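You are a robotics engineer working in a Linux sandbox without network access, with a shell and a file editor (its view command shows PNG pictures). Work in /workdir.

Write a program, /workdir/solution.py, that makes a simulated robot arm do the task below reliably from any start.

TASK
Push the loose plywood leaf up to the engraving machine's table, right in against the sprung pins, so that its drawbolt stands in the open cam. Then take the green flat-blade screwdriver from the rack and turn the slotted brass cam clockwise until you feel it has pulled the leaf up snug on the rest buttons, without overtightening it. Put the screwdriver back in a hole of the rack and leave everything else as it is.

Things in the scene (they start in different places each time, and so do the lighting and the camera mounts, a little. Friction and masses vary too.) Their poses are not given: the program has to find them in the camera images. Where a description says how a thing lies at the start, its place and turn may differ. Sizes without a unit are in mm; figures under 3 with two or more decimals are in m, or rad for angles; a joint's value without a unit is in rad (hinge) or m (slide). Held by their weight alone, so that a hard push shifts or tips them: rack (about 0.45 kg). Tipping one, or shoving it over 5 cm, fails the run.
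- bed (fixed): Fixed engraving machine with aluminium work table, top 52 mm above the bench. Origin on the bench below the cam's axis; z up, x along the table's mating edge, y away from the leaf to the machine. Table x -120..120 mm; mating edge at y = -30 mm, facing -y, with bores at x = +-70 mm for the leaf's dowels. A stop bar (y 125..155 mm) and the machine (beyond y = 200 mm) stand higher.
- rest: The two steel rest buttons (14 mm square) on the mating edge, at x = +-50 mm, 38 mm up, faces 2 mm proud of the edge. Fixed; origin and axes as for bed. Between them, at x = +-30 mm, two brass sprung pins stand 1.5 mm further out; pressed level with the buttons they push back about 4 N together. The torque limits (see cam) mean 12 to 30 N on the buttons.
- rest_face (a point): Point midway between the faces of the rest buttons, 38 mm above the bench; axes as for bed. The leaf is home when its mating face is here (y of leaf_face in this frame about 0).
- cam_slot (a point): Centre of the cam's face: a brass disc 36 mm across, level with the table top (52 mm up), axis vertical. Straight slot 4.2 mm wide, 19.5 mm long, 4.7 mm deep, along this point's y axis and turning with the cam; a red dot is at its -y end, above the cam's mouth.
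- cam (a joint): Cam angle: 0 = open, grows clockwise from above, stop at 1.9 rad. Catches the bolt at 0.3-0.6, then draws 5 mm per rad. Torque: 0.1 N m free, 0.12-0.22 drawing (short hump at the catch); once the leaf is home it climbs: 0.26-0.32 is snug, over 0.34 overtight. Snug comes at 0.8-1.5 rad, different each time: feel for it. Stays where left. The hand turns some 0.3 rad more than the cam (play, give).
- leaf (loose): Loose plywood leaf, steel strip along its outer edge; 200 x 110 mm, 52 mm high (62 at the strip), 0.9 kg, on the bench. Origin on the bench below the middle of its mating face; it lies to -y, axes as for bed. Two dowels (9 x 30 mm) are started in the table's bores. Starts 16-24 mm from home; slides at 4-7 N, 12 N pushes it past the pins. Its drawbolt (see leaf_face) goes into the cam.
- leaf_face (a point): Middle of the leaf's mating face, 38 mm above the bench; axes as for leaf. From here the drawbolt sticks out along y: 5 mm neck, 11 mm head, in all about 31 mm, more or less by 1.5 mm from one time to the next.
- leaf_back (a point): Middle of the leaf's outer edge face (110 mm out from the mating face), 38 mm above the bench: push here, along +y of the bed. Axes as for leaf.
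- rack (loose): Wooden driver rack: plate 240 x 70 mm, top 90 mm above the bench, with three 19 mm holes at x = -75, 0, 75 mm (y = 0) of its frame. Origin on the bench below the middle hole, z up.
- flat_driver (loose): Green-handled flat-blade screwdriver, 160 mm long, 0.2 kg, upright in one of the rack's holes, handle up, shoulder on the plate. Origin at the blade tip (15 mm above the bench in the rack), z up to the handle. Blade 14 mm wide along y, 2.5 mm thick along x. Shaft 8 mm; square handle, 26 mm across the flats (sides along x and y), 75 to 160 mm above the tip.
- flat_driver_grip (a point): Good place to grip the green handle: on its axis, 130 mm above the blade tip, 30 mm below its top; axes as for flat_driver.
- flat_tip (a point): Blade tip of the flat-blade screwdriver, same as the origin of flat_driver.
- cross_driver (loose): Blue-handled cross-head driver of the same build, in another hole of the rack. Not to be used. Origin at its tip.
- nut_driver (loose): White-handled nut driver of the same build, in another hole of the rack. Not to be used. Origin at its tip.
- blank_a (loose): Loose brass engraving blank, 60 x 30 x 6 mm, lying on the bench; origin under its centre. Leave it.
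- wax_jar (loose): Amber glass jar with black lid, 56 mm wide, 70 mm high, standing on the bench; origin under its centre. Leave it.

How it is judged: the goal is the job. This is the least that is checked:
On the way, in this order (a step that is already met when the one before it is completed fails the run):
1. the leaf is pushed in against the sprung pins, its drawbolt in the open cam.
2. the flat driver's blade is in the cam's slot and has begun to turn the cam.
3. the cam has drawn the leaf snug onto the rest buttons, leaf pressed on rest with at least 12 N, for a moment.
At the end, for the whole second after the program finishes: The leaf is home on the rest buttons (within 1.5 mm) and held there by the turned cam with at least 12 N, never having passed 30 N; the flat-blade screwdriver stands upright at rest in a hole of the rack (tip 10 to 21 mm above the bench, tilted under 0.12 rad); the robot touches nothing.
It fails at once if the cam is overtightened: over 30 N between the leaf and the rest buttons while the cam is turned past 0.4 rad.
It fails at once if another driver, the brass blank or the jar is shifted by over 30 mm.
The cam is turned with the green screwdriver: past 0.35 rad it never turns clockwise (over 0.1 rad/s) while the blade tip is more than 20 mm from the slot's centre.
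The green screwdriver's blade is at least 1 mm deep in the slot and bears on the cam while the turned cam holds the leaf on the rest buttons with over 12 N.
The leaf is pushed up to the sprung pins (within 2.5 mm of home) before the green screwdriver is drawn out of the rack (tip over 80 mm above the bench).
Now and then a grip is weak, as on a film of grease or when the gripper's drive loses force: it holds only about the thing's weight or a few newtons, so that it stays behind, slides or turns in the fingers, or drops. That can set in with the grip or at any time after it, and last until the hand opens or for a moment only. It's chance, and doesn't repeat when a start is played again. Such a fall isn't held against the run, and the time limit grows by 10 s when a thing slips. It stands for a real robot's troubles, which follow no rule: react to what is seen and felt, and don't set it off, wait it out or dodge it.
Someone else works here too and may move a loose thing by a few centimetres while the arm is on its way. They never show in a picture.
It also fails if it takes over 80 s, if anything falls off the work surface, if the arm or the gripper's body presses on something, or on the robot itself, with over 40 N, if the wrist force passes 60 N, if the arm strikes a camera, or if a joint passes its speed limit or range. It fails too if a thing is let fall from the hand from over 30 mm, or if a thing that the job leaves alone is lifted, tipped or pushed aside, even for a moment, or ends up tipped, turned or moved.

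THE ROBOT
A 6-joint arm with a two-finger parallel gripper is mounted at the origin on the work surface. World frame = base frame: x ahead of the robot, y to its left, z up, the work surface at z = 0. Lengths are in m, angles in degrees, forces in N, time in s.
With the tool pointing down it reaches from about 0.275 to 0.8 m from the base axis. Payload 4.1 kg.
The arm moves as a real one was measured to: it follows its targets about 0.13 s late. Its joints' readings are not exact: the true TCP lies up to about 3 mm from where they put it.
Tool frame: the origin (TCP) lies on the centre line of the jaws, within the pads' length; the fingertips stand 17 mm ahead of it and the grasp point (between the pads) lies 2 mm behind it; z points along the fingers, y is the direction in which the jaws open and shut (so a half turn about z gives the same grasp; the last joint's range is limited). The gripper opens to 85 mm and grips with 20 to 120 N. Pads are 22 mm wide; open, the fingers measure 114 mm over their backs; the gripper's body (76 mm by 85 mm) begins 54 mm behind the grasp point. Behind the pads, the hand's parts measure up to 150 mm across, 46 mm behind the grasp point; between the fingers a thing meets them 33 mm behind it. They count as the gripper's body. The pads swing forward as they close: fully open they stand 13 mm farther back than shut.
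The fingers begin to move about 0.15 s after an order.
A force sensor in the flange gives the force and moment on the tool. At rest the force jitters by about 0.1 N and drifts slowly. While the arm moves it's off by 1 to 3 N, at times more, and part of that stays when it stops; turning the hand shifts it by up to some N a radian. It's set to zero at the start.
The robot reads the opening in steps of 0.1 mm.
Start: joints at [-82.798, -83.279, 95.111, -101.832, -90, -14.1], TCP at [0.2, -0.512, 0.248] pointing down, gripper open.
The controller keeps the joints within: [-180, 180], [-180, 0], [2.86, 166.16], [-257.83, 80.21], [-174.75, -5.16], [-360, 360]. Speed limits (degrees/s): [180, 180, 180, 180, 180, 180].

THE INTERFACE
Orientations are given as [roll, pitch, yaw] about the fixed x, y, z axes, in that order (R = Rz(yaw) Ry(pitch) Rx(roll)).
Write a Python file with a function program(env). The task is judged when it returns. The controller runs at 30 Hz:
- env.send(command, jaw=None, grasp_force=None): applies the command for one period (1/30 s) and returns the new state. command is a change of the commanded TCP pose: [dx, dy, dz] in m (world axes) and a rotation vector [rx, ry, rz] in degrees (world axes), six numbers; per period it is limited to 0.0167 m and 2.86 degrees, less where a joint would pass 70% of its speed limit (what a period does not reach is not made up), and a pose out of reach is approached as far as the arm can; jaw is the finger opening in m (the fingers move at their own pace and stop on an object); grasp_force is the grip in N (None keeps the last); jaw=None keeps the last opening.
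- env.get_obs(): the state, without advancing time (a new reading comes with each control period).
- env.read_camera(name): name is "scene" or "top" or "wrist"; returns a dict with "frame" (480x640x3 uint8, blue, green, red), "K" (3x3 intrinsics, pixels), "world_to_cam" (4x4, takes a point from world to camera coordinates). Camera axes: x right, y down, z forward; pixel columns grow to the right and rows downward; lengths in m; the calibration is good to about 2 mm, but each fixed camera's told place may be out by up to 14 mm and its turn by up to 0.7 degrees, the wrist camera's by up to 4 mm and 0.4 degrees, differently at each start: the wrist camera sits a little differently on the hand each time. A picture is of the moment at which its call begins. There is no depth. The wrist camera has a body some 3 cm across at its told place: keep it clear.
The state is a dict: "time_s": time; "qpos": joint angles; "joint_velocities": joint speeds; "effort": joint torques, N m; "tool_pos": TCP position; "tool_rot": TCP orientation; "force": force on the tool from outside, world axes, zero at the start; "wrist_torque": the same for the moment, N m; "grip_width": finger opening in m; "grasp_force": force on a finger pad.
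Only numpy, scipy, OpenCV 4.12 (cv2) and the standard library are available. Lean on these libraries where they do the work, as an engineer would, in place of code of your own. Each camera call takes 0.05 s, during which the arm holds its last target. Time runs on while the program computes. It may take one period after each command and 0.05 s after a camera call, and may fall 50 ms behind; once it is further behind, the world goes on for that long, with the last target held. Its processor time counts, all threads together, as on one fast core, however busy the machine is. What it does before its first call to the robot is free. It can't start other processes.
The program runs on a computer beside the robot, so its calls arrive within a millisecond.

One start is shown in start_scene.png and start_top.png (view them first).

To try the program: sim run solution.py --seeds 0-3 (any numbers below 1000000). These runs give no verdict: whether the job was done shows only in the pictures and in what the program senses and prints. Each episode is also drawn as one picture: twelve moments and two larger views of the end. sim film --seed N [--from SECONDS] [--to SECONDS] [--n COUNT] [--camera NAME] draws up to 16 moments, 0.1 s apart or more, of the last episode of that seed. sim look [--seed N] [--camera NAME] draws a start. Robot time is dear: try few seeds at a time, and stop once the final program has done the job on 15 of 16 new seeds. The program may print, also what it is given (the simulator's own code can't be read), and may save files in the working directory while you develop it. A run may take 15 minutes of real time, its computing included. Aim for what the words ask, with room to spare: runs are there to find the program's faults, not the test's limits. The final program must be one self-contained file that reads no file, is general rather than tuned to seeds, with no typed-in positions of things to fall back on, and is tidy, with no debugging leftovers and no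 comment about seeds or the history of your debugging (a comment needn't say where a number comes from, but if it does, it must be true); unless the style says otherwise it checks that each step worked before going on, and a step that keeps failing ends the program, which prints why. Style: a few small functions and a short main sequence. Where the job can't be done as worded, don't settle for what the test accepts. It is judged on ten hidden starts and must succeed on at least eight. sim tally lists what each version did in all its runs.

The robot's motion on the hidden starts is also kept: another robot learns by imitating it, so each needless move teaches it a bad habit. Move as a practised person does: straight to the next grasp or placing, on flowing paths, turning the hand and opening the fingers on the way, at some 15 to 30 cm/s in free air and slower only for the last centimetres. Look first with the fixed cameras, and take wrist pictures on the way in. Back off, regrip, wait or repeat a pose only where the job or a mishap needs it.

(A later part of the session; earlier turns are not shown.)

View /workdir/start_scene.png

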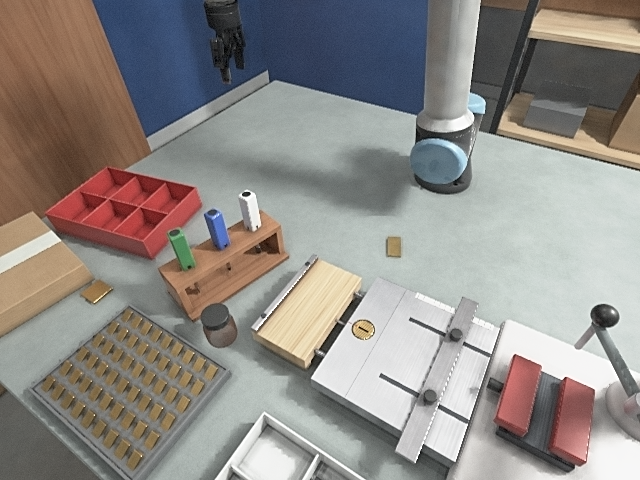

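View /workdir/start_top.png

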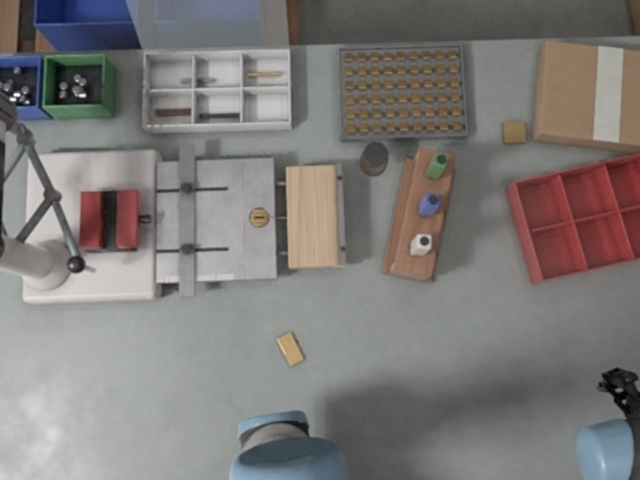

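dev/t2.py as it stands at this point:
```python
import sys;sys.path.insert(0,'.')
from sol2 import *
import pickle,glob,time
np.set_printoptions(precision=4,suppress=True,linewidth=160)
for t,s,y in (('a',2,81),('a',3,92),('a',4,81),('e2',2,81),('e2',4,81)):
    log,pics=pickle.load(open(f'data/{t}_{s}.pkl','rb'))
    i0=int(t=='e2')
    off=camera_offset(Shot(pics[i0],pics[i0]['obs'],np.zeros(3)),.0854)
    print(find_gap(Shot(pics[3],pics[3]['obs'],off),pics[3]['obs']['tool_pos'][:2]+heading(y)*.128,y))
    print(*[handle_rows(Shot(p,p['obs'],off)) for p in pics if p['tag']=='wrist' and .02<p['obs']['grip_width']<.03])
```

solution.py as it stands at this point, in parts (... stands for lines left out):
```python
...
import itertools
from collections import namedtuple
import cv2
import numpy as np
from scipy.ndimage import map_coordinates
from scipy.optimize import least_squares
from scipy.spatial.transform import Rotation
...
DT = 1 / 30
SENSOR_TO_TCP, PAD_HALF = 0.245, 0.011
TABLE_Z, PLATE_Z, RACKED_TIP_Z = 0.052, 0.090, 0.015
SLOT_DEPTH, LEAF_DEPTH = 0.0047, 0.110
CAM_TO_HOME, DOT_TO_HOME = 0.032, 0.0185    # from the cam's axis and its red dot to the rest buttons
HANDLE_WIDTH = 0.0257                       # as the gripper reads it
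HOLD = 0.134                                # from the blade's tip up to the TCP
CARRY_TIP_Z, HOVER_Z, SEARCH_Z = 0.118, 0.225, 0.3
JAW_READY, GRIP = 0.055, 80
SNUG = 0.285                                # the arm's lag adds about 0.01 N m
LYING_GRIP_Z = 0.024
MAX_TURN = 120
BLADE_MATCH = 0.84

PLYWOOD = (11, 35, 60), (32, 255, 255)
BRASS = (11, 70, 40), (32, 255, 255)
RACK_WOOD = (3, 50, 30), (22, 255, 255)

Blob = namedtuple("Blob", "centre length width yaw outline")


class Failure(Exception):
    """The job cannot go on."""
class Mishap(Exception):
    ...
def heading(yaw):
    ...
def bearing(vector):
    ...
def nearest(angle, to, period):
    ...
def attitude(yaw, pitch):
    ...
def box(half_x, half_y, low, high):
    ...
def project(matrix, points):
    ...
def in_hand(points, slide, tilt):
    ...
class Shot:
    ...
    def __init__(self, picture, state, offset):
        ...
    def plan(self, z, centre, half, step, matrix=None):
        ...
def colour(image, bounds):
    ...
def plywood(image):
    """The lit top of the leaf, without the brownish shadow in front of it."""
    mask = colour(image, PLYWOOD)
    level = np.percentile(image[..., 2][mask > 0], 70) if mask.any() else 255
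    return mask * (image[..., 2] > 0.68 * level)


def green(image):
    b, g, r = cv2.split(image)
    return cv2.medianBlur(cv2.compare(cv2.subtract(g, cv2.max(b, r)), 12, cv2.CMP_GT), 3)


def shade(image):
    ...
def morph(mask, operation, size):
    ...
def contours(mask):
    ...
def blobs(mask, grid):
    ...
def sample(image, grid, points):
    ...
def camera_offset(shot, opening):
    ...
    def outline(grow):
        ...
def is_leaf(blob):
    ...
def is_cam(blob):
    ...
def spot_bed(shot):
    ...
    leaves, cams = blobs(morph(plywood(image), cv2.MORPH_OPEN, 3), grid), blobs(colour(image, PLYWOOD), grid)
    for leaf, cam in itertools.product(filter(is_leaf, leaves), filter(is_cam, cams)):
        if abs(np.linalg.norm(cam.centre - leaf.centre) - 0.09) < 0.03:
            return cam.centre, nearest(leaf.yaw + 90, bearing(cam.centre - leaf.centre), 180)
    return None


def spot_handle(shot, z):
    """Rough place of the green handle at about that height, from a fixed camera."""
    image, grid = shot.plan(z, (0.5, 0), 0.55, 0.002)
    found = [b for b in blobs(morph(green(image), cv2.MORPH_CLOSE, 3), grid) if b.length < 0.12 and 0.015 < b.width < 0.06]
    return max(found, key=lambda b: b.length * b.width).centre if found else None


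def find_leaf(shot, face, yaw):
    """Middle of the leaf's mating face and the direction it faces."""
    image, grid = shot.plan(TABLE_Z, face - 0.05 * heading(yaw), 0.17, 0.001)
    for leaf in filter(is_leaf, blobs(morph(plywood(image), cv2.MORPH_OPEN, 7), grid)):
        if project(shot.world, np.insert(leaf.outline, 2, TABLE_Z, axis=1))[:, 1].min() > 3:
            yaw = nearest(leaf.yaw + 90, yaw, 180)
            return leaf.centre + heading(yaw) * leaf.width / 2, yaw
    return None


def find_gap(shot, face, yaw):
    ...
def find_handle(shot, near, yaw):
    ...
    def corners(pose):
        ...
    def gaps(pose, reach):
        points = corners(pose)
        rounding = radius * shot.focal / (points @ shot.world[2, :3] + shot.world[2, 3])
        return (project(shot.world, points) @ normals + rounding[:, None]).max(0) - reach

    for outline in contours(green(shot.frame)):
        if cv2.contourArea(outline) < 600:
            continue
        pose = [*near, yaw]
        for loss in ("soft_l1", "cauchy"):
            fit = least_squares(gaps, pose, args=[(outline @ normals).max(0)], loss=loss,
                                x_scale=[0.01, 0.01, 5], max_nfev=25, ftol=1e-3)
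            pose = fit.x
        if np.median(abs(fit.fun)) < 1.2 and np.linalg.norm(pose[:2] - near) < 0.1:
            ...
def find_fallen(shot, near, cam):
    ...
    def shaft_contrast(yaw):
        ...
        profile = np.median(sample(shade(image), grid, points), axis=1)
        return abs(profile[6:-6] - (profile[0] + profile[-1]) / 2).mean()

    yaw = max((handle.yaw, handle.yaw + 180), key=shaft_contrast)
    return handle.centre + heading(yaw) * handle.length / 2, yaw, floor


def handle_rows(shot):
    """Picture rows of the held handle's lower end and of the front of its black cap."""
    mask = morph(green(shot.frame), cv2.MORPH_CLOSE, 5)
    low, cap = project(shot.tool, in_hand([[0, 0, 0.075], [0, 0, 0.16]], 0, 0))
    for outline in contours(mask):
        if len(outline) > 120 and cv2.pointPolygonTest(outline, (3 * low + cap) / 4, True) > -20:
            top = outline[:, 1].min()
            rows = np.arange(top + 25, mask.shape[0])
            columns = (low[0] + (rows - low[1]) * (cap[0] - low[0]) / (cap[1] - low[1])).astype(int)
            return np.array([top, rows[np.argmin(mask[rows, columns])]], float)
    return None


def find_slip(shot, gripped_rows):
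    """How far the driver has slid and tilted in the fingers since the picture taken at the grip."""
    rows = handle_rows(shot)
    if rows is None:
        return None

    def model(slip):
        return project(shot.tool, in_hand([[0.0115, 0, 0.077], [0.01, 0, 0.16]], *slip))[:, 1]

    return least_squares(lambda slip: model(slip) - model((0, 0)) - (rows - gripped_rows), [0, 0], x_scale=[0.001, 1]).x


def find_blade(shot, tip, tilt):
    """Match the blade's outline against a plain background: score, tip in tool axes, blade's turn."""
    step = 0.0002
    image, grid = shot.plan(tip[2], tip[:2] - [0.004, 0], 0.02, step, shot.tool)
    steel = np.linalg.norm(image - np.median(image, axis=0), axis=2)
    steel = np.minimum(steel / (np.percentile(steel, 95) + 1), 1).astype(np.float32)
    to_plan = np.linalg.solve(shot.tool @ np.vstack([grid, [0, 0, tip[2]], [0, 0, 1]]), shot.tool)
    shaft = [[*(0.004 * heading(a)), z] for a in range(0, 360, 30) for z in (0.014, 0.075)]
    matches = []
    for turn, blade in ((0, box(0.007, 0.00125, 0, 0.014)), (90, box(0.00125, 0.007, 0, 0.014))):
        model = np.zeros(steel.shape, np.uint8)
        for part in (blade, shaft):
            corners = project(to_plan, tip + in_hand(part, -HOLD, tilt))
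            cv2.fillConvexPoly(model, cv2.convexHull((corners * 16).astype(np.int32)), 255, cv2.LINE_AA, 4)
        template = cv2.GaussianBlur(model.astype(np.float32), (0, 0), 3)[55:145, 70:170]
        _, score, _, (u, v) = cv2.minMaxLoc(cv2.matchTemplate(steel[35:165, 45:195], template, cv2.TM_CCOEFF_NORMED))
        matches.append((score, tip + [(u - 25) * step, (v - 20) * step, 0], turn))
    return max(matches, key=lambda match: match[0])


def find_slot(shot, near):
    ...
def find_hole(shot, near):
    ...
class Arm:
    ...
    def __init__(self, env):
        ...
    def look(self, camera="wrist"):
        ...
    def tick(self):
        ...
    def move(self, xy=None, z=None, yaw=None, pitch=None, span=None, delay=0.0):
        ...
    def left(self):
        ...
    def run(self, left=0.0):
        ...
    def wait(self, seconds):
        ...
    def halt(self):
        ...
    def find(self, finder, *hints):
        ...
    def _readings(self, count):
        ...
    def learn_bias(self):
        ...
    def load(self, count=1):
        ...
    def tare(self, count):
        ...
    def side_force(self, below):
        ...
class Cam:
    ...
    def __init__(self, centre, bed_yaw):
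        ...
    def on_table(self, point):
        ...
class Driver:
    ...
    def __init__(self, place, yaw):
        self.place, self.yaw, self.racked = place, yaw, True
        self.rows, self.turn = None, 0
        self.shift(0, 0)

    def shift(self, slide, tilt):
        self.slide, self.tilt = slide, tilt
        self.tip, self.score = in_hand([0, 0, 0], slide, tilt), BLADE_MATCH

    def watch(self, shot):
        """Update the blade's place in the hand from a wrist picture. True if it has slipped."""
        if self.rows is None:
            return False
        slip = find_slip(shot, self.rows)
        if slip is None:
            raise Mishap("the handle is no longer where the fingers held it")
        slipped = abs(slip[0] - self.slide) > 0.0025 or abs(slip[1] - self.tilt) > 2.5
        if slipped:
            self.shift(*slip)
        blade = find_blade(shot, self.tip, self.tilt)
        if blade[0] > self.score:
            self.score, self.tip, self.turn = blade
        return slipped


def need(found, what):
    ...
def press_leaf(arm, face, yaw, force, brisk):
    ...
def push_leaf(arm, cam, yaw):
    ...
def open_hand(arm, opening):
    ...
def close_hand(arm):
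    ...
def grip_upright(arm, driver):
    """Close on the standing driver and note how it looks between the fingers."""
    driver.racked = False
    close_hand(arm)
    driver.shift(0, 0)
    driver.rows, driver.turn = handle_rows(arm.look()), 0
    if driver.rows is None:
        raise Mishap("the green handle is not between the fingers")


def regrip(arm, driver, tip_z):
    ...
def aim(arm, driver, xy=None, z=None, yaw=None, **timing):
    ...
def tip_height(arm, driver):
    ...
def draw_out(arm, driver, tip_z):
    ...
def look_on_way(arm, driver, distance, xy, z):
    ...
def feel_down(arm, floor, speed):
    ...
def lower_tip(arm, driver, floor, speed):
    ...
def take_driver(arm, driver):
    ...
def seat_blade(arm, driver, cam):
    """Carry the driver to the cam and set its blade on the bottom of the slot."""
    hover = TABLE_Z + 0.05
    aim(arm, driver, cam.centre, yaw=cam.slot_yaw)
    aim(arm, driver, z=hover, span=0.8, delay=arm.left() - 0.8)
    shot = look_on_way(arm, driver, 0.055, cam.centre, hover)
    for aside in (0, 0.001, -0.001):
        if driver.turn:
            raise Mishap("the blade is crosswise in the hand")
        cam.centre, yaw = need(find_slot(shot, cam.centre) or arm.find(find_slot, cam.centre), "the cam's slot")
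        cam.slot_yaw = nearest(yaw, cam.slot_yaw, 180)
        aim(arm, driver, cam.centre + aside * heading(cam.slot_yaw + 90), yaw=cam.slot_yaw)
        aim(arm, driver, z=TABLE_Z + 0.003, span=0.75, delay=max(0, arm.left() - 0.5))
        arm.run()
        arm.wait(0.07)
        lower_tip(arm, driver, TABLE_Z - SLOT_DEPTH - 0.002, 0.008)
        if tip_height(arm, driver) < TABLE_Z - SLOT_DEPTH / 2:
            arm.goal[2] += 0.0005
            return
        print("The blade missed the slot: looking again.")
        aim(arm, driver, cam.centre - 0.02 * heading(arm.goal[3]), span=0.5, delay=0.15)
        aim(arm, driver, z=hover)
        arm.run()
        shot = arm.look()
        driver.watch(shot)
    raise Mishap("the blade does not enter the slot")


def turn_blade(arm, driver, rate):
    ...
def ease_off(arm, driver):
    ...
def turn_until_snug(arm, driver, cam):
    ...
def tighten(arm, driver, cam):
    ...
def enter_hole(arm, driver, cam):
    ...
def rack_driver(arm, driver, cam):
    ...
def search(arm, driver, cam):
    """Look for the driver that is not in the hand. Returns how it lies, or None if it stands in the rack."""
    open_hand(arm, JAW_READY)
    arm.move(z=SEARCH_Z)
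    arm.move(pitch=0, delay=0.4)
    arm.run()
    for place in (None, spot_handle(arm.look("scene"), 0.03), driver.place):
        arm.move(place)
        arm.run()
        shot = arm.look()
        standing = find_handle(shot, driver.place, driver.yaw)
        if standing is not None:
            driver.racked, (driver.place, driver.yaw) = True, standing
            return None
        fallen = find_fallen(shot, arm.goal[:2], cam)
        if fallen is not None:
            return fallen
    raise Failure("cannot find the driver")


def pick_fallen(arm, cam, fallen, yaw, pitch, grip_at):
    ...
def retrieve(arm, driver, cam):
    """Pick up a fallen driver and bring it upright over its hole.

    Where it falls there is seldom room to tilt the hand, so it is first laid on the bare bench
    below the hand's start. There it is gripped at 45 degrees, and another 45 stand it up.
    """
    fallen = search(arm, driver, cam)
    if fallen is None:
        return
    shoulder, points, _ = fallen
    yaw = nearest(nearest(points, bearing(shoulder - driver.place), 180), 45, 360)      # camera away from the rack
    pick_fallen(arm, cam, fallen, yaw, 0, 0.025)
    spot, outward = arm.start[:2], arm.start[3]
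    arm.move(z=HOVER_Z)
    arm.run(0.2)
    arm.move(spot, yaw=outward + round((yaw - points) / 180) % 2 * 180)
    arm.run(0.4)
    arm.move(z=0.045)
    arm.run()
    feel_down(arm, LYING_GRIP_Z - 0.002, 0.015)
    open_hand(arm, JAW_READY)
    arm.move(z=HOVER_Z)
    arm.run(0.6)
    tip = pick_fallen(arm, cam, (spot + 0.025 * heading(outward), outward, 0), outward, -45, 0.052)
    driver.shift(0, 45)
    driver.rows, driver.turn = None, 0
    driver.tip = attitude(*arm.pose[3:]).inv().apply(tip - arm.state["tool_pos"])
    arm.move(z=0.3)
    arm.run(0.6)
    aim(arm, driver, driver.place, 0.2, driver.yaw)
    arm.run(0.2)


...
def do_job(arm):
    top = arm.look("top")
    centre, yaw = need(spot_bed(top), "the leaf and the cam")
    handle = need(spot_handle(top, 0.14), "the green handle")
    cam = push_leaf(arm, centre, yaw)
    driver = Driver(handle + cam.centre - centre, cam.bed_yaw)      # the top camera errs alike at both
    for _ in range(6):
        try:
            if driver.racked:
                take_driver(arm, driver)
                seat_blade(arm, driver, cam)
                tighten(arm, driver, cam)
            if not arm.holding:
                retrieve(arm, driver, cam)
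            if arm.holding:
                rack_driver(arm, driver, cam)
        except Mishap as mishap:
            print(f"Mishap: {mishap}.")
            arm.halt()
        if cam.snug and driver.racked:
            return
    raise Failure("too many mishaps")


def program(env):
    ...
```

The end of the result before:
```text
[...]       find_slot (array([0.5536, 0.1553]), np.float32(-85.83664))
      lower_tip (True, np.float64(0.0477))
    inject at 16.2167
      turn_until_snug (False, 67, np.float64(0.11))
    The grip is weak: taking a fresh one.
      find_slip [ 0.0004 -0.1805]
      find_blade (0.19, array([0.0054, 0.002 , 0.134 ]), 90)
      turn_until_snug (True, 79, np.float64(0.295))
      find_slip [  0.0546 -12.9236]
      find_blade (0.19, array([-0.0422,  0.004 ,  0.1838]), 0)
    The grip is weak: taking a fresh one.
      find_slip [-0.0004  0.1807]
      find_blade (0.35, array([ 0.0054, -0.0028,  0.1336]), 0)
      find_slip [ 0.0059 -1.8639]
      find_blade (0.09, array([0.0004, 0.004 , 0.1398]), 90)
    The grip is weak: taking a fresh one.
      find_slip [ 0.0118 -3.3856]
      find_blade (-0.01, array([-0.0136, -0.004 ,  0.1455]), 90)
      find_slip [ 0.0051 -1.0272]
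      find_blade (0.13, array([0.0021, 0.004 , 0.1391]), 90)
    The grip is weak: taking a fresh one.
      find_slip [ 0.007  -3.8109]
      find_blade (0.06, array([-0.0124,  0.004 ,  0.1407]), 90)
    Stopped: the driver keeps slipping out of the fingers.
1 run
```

```bash
cd /workdir; cat > dev/t.py <<'E'
import sys;sys.path.insert(0,'.');sys.path.insert(0,'dev')
from solution import *
import pickle
L=lambda f:pickle.load(open(f'data/{f}.pkl','rb'))[1]
a,b,c,d=L('f_19'),L('g_21'),L('g_22'),L('g_20')
ps=[a[-4],b[5],c[11],c[12],c[14],c[15]]
def two(p):
    f=p['frame'][170:450,250:490]; return cv2.resize(np.vstack([f,cv2.cvtColor(green(f),8)]),(320,746))
cv2.imwrite('pics/a.png',np.vstack([np.hstack([two(p) for p in ps]),np.hstack([d[1]['frame'],d[-2]['frame'],b[5]['frame']])]))
E
python3 dev/t.py
```

View /workdir/pics/a.png

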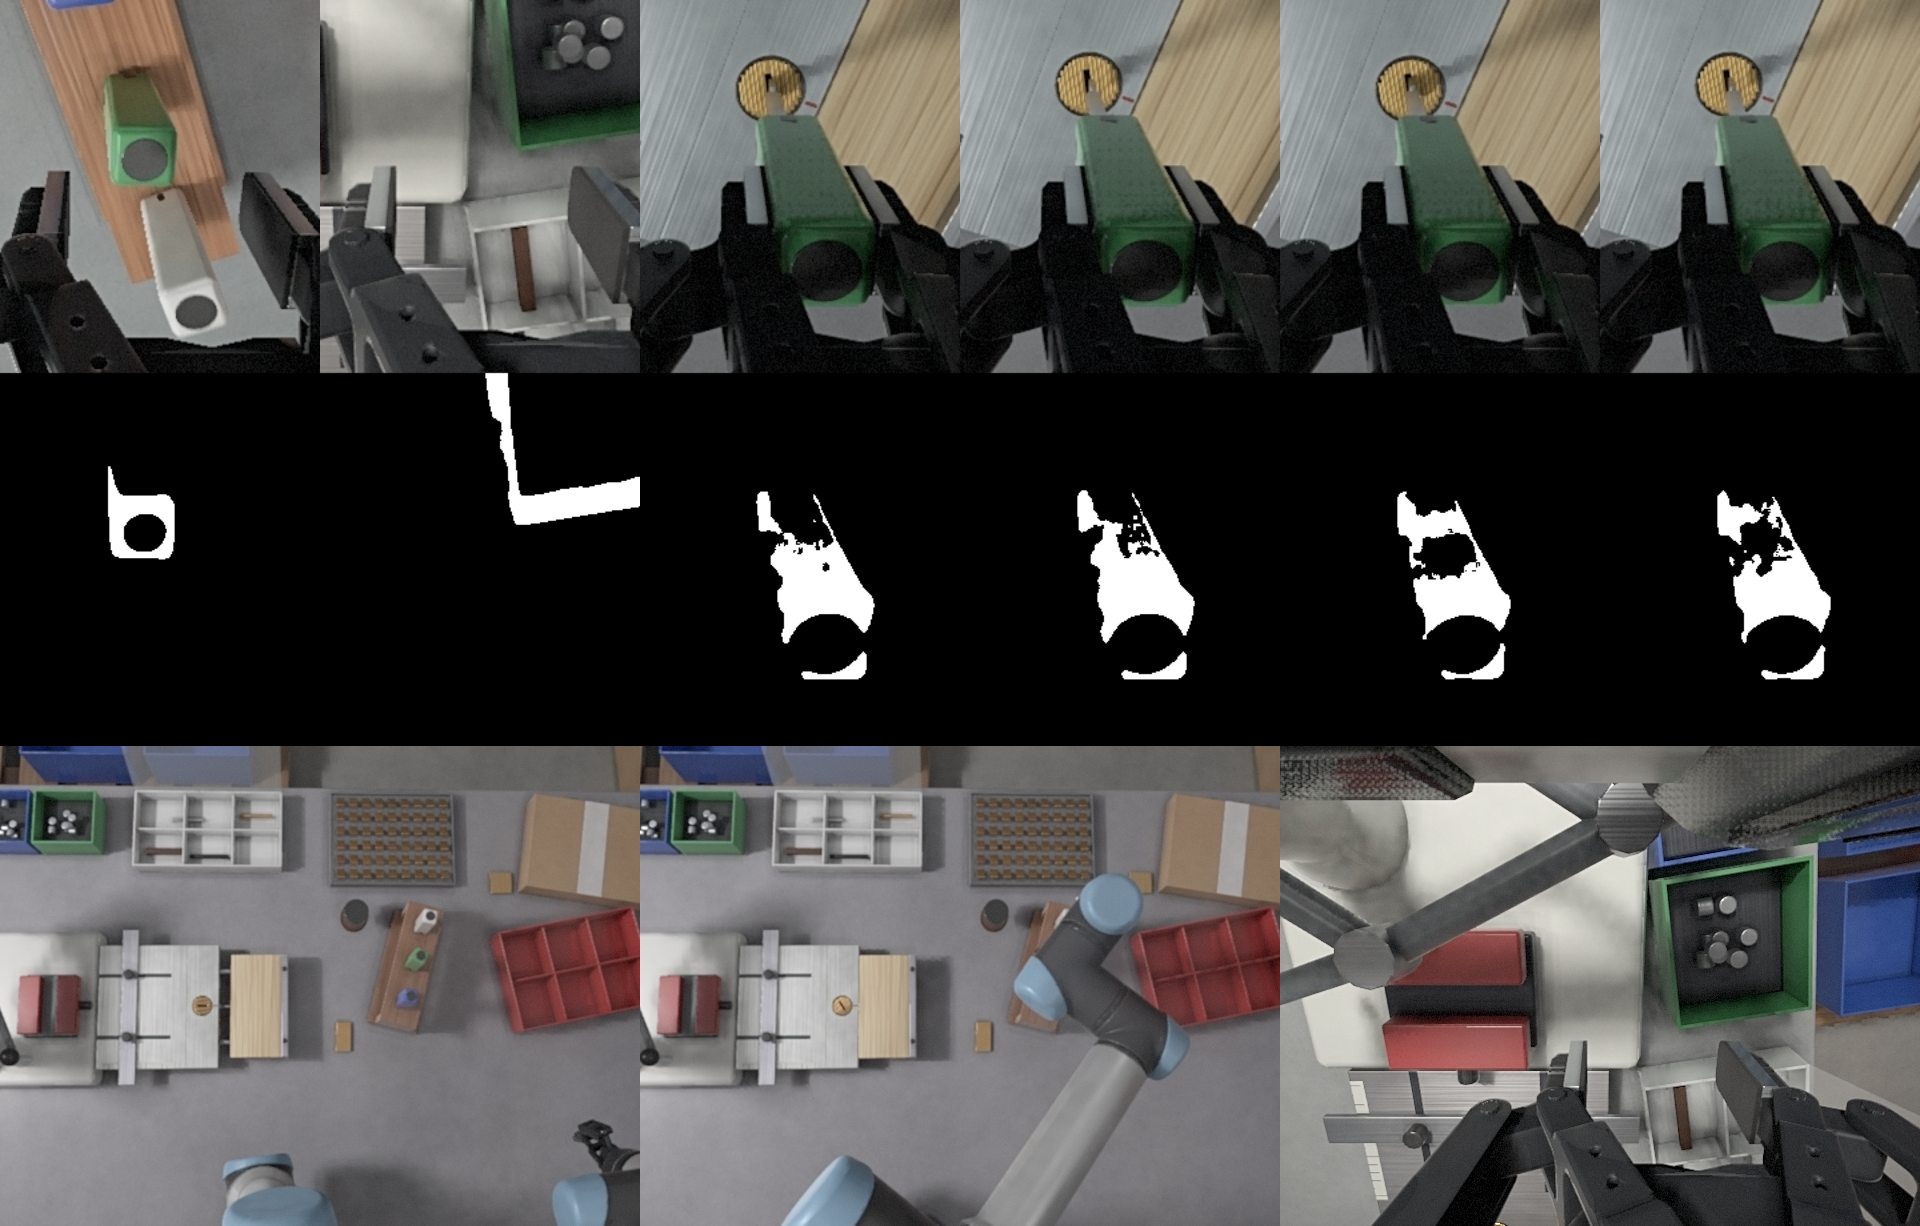

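```bash
cd /workdir; python3 - <<'E'
exec(open('dev/ed.py').read())
between("def green(image)","def shade",'''def excess(image, channel):
    """How far one colour channel stands above both the others, as a share of its own level."""
    others = list(cv2.split(image))
    chosen = others.pop(channel)
    return cv2.subtract(chosen, cv2.max(*others)) / (chosen + np.float32(30))


def green(image):
    """The green handle, also where its glossy side mirrors wood and looks olive."""
    return cv2.medianBlur(np.uint8(255) * (excess(image, 1) > 0.065) | colour(image, OLIVE), 3)


''')
sub("RACK_WOOD = (","OLIVE = (26, 65, 40), (45, 255, 150)\nRACK_WOOD = (")
between("def spot_handle","def find_leaf",'''def spot_handles(shot, z, channel):
    """Rough places of the green (1) or blue (0) things of a handle's size, from a fixed camera."""
    image, grid = shot.plan(z, (0.5, 0), 0.55, 0.002)
    mask = morph(np.uint8(excess(image, channel) > 0.075), cv2.MORPH_CLOSE, 3)
    return [b.centre for b in blobs(mask, grid) if b.length < 0.12 and 0.015 < b.width < 0.06]


def spot_rack(shot):
    """Rough place of the green handle and direction across the rack, from the top camera."""
    for flat, cross in itertools.product(spot_handles(shot, 0.14, 1), spot_handles(shot, 0.14, 0)):
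        on_wood = colour(shot.plan(0.14, flat, 0.04, 0.002)[0], RACK_WOOD).mean() > 60
        if on_wood and 0.05 < np.linalg.norm(cross - flat) < 0.18:
            return flat, bearing(cross - flat) + 90
    return None


''')
between("def handle_rows","def find_blade",'''def handle_rows(shot):
    """Picture rows of the held handle's lower end and of the front of its black cap."""
    low, cap = project(shot.tool, in_hand([[0, 0, 0.075], [0, 0, 0.16]], 0, 0))
    rows = np.arange(int(low[1]) - 70, int(cap[1]) + 45)
    columns = low[0] + (rows - low[1]) * (cap[0] - low[0]) / (cap[1] - low[1])
    band = excess(shot.frame[rows[:, None], columns.astype(int)[:, None] + np.arange(-20, 21)], 1)
    middle = np.minimum(band[:, 17:24].mean(1), 0.25)
    fall = np.correlate(middle, np.r_[np.full(6, 1 / 6), np.full(16, -1 / 16)])
    if fall.max() < 0.1:
        return None
    return np.array([rows[np.argmax((band > 0.065).sum(1) > 5)], rows[fall.argmax() + 6]], float)


def find_slip(shot, rows, gripped_rows):
    """How far the driver has slid and tilted in the fingers since the picture taken at the grip."""
    def model(slip):
        return project(shot.tool, in_hand([[0.0115, 0, 0.077], [0.01, 0, 0.16]], *slip))[:, 1]

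    return least_squares(lambda slip: model(slip) - model((0, 0)) - (rows - gripped_rows), [0, 0], x_scale=[0.001, 1]).x


''')
between("        slip = find_slip(shot, self.rows)","        blade = find_blade",'''        rows = handle_rows(shot)
        if rows is None:
            raise Mishap("the handle is no longer where the fingers held it")
        slipped = abs(rows[1] - self.cap_row) > 4
        if slipped:
            self.cap_row = rows[1]
            self.shift(*find_slip(shot, rows, self.rows))
''')
sub("        self.rows, self.turn = None, 0\n        self.shift(0, 0)\n","        self.gripped(None)\n\n    def gripped(self, rows, tilt=0):\n        \"\"\"Start afresh after a grip; rows are the handle's in the wrist picture, if it can be watched.\"\"\"\n        self.rows = self.last_rows = rows\n        self.turn = 0\n        self.shift(0, tilt)\n")
sub("rows[1] - self.cap_row","rows[1] - self.last_rows[1]"); sub("self.cap_row = rows[1]","self.last_rows = rows")
sub("        self.slide, self.tilt = slide, tilt\n        self.tip, self.score = in_hand([0, 0, 0], slide, tilt), BLADE_MATCH","        self.tip, self.tilt, self.score = in_hand([0, 0, 0], slide, tilt), tilt, BLADE_MATCH")
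sub("    driver.shift(0, 0)\n    driver.rows, driver.turn = handle_rows(arm.look()), 0\n","    driver.gripped(handle_rows(arm.look()))\n")
sub("    driver.shift(0, 45)\n    driver.rows, driver.turn = None, 0\n","    driver.gripped(None, 45)\n")
sub('(None, spot_handle(arm.look("scene"), 0.03), driver.place)','(None, *spot_handles(arm.look("scene"), 0.03, 1)[:1], driver.place)')
sub('handle = need(spot_handle(top, 0.14), "the green handle")','handle, across = need(spot_rack(top), "the green handle in the rack")')
sub("    driver = Driver(handle + cam.centre - centre, cam.bed_yaw)      # the top camera errs alike at both","    handle += cam.centre - centre               # the top camera errs alike at both\n    driver = Driver(handle, nearest(across, cam.bed_yaw, 180))")
sub("for aside in (0, 0.001, -0.001)","for aside in (0, 0, 0.001, -0.001)")
save()
E
cat > dev/reg.py <<'E'
import sys;sys.path.insert(0,'.');sys.path.insert(0,'dev')
from solution import *
import pickle,glob,time,os
np.set_printoptions(precision=3,suppress=True,linewidth=200)
for f in sorted(glob.glob('data/cap*')):
    d=pickle.load(open(f,'rb')); r=spot_rack(Shot(d['top'],d['obs'],np.zeros(3))); assert r and r[0][1]<-.1
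for f in sorted(glob.glob(sys.argv[1])):
    log,pics=pickle.load(open(f,'rb'))
    off=camera_offset(Shot(pics[0],pics[0]['obs'],np.zeros(3)),.0854)
    top=Shot(pics[1],pics[1]['obs'],np.zeros(3)); h,y=spot_rack(top); y=nearest(y,90,180)
    wood=colour(top.plan(0.14, h, 0.04, 0.002)[0], RACK_WOOD).mean()
    W=[p for p in pics if p['tag']=='wrist']; st=[];rows=[]
    for p in W:
        o=p['obs']; S=Shot(p,o,off)
        if .05<o['grip_width']<.06 and np.linalg.norm(o['tool_pos'][:2]-h)<.08:
            r=find_handle(S,h,y); st.append(None if r is None else round(r[1]))
        if .024<o['grip_width']<.027 and abs(o['tool_rot'][1])<5 and o['tool_pos'][2]>.1:
            r=handle_rows(S); rows.append(r if r is not None else np.zeros(2))
    rows=np.array(rows)
    print(f[5:-4],h,round(y),round(wood),st,*( (rows-rows[0]).T.astype(int) if len(rows) else ''))
E
python3 dev/reg.py 'data/[a-dfg]_*.pkl'
```

```text
a_2 [ 0.492 -0.262] 96 144 [100, 102, 97, 98] [ 0 -1 -1 -1  1  0 -1  0] [0 0 0 0 0 1 1 1]
a_3 [ 0.405 -0.313] 93 141 []
a_4 [ 0.59  -0.346] 100 110 [114, 112] [ 0 -1 -2 -1  2  1  1] [ 0  0 -1 -1  0 -1 -1]
b_10 [ 0.386 -0.356] 98 142 [106, 107, 91, 92] [ 0  0 -2  0  2  2  1  2] [0 0 0 0 1 1 1 1]
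b_11 [ 0.455 -0.301] 83 157 [83, 85, 100, 100] [ 0  0 -2 -1  0  0 -1  0  0  0] [ 0  0  0  0  1  1 -1  0  0 -1]
b_12 [ 0.476 -0.227] 81 150 [95, 94, 93, 94] [ 0  0 -2 -1 -1 -1 -1 -2] [ 0  0  1  1 -1 -1 -1 -1]
b_5 [ 0.446 -0.332] 106 130 [106, 106, 95, 95] [ 0  0 -1  0  0  0 -1  0] [ 0  0  0  0 -1 -1 -1 -1]
b_6 [ 0.548 -0.289] 107 146 [98, 100, 123, 123] [ 0 -1 -2 -1  1  1  0  0] [0 0 0 0 1 1 0 1]
b_7 [ 0.427 -0.227] 88 171 [None, 98, 110, 109] [ 0 -1 -2 -1  1  0  0  0] [0 0 0 0 0 2 1 2]
b_8 [ 0.423 -0.247] 78 164 [84, 84, 120, 120] [ 0  1 -1  0  1  1  1  1] [ 0  1  1  1  1  2  0 -1]
b_9 [ 0.621 -0.281] 102 112 []
c_13 [ 0.48  -0.166] 87 173 [78, 79, 99, 98] [0 0 0 2 2 1 2] [0 0 0 7 7 6 6]
c_9 [ 0.621 -0.281] 102 112 [107, 108, 121, 121] [ 0 -1 -6 -1 -1 -1 -1 -3 -1] [  0   0 -15  -1  -1  -1  -2  -2  -1]
d_14 [ 0.397 -0.288] 99 147 [104, 102, 103, 104] [0 0 0 0] [ 0  0  0 -2]
d_15 [ 0.568 -0.255] 104 117 [98, 98, 95, 95, 95, 90, 91] [ 0  0  2  2  2  1 -1  1] [0 0 3 3 3 2 2 2]
d_17 [ 0.391 -0.178] 107 177 [108, 111] [0 0] [ 0 -1]
f_18 [ 0.623 -0.32 ] 104 107 [111, 109, 113, 113] [ 0  0 -1 -1 -1  0 -2 -1] [ 0  0  0  0  0 -1 -1 -1]
f_19 [ 0.55  -0.269] 93 158 [91, 92, 76, 74, 74, 74, 74, 74, 75, 74, 74, 74, 74, 74, 74, 75, 75, 74] [ 0  0 -3 -5 -3] [ 0  0 -1 -1 -1]
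g_20 [ 0.551 -0.276] 74 163 [60, 63, 116, 116] [ 0 -5 -7  0  0  0  0 -1  0] [  0 -15 -20  -2  -2  -2  -1  -2  -2]
g_21 [ 0.61  -0.344] 79 112 []
g_22 [ 0.371 -0.281] 84 152 [77, 75] [ 0  0 -1  0  1  0  2  1  1  2  1  1  0  0] [ 0 -1  0 -2  0  0  4  0  0  3  3  3 -3 -3]
```

```bash
cd /workdir; sed 's/        if np.median(abs(fit.fun)) < 1.2/        print(round(np.median(abs(fit.fun)),2),end=" ")\n&/' solution.py > dev/sol2.py; sed 's/from solution/from sol2/; s/^    print(f\[5:-4\].*/    print(f[5:-4])/' dev/reg.py > dev/t2.py; python3 dev/t2.py 'data/[a-dfg]_*.pkl'; python3 - <<'E'
import sys;sys.path.insert(0,'.')
from solution import *
import pickle
p=pickle.load(open('data/b_7.pkl','rb'))[1][4]['frame']
cv2.imwrite('pics/a.png',np.hstack([p,cv2.cvtColor(green(p),8)]))
E
```

View /workdir/pics/a.png

```text
0.76 0.55 0.34 0.26 a_2
a_3
0.54 0.53 a_4
0.96 0.47 0.53 0.4 b_10
0.98 0.47 0.68 0.64 b_11
0.71 0.64 0.97 0.75 b_12
0.83 0.61 0.91 0.73 b_5
1.1 0.83 0.26 0.31 b_6
1.29 0.97 0.62 0.5 b_7
1.12 0.87 0.73 0.71 b_8
b_9
0.43 0.55 0.73 0.59 c_13
0.79 0.61 0.8 0.75 c_9
0.81 0.83 0.94 0.92 d_14
0.67 0.39 0.43 0.42 0.48 0.39 0.36 d_15
1.02 1.05 d_17
0.72 0.57 0.9 0.88 f_18
0.93 0.53 0.88 0.21 0.35 0.32 0.48 0.2 0.3 0.37 0.51 0.17 0.38 0.41 0.46 0.17 0.37 0.38 f_19
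0.78 0.78 0.4 0.51 g_20
g_21
0.54 0.66 g_22
```

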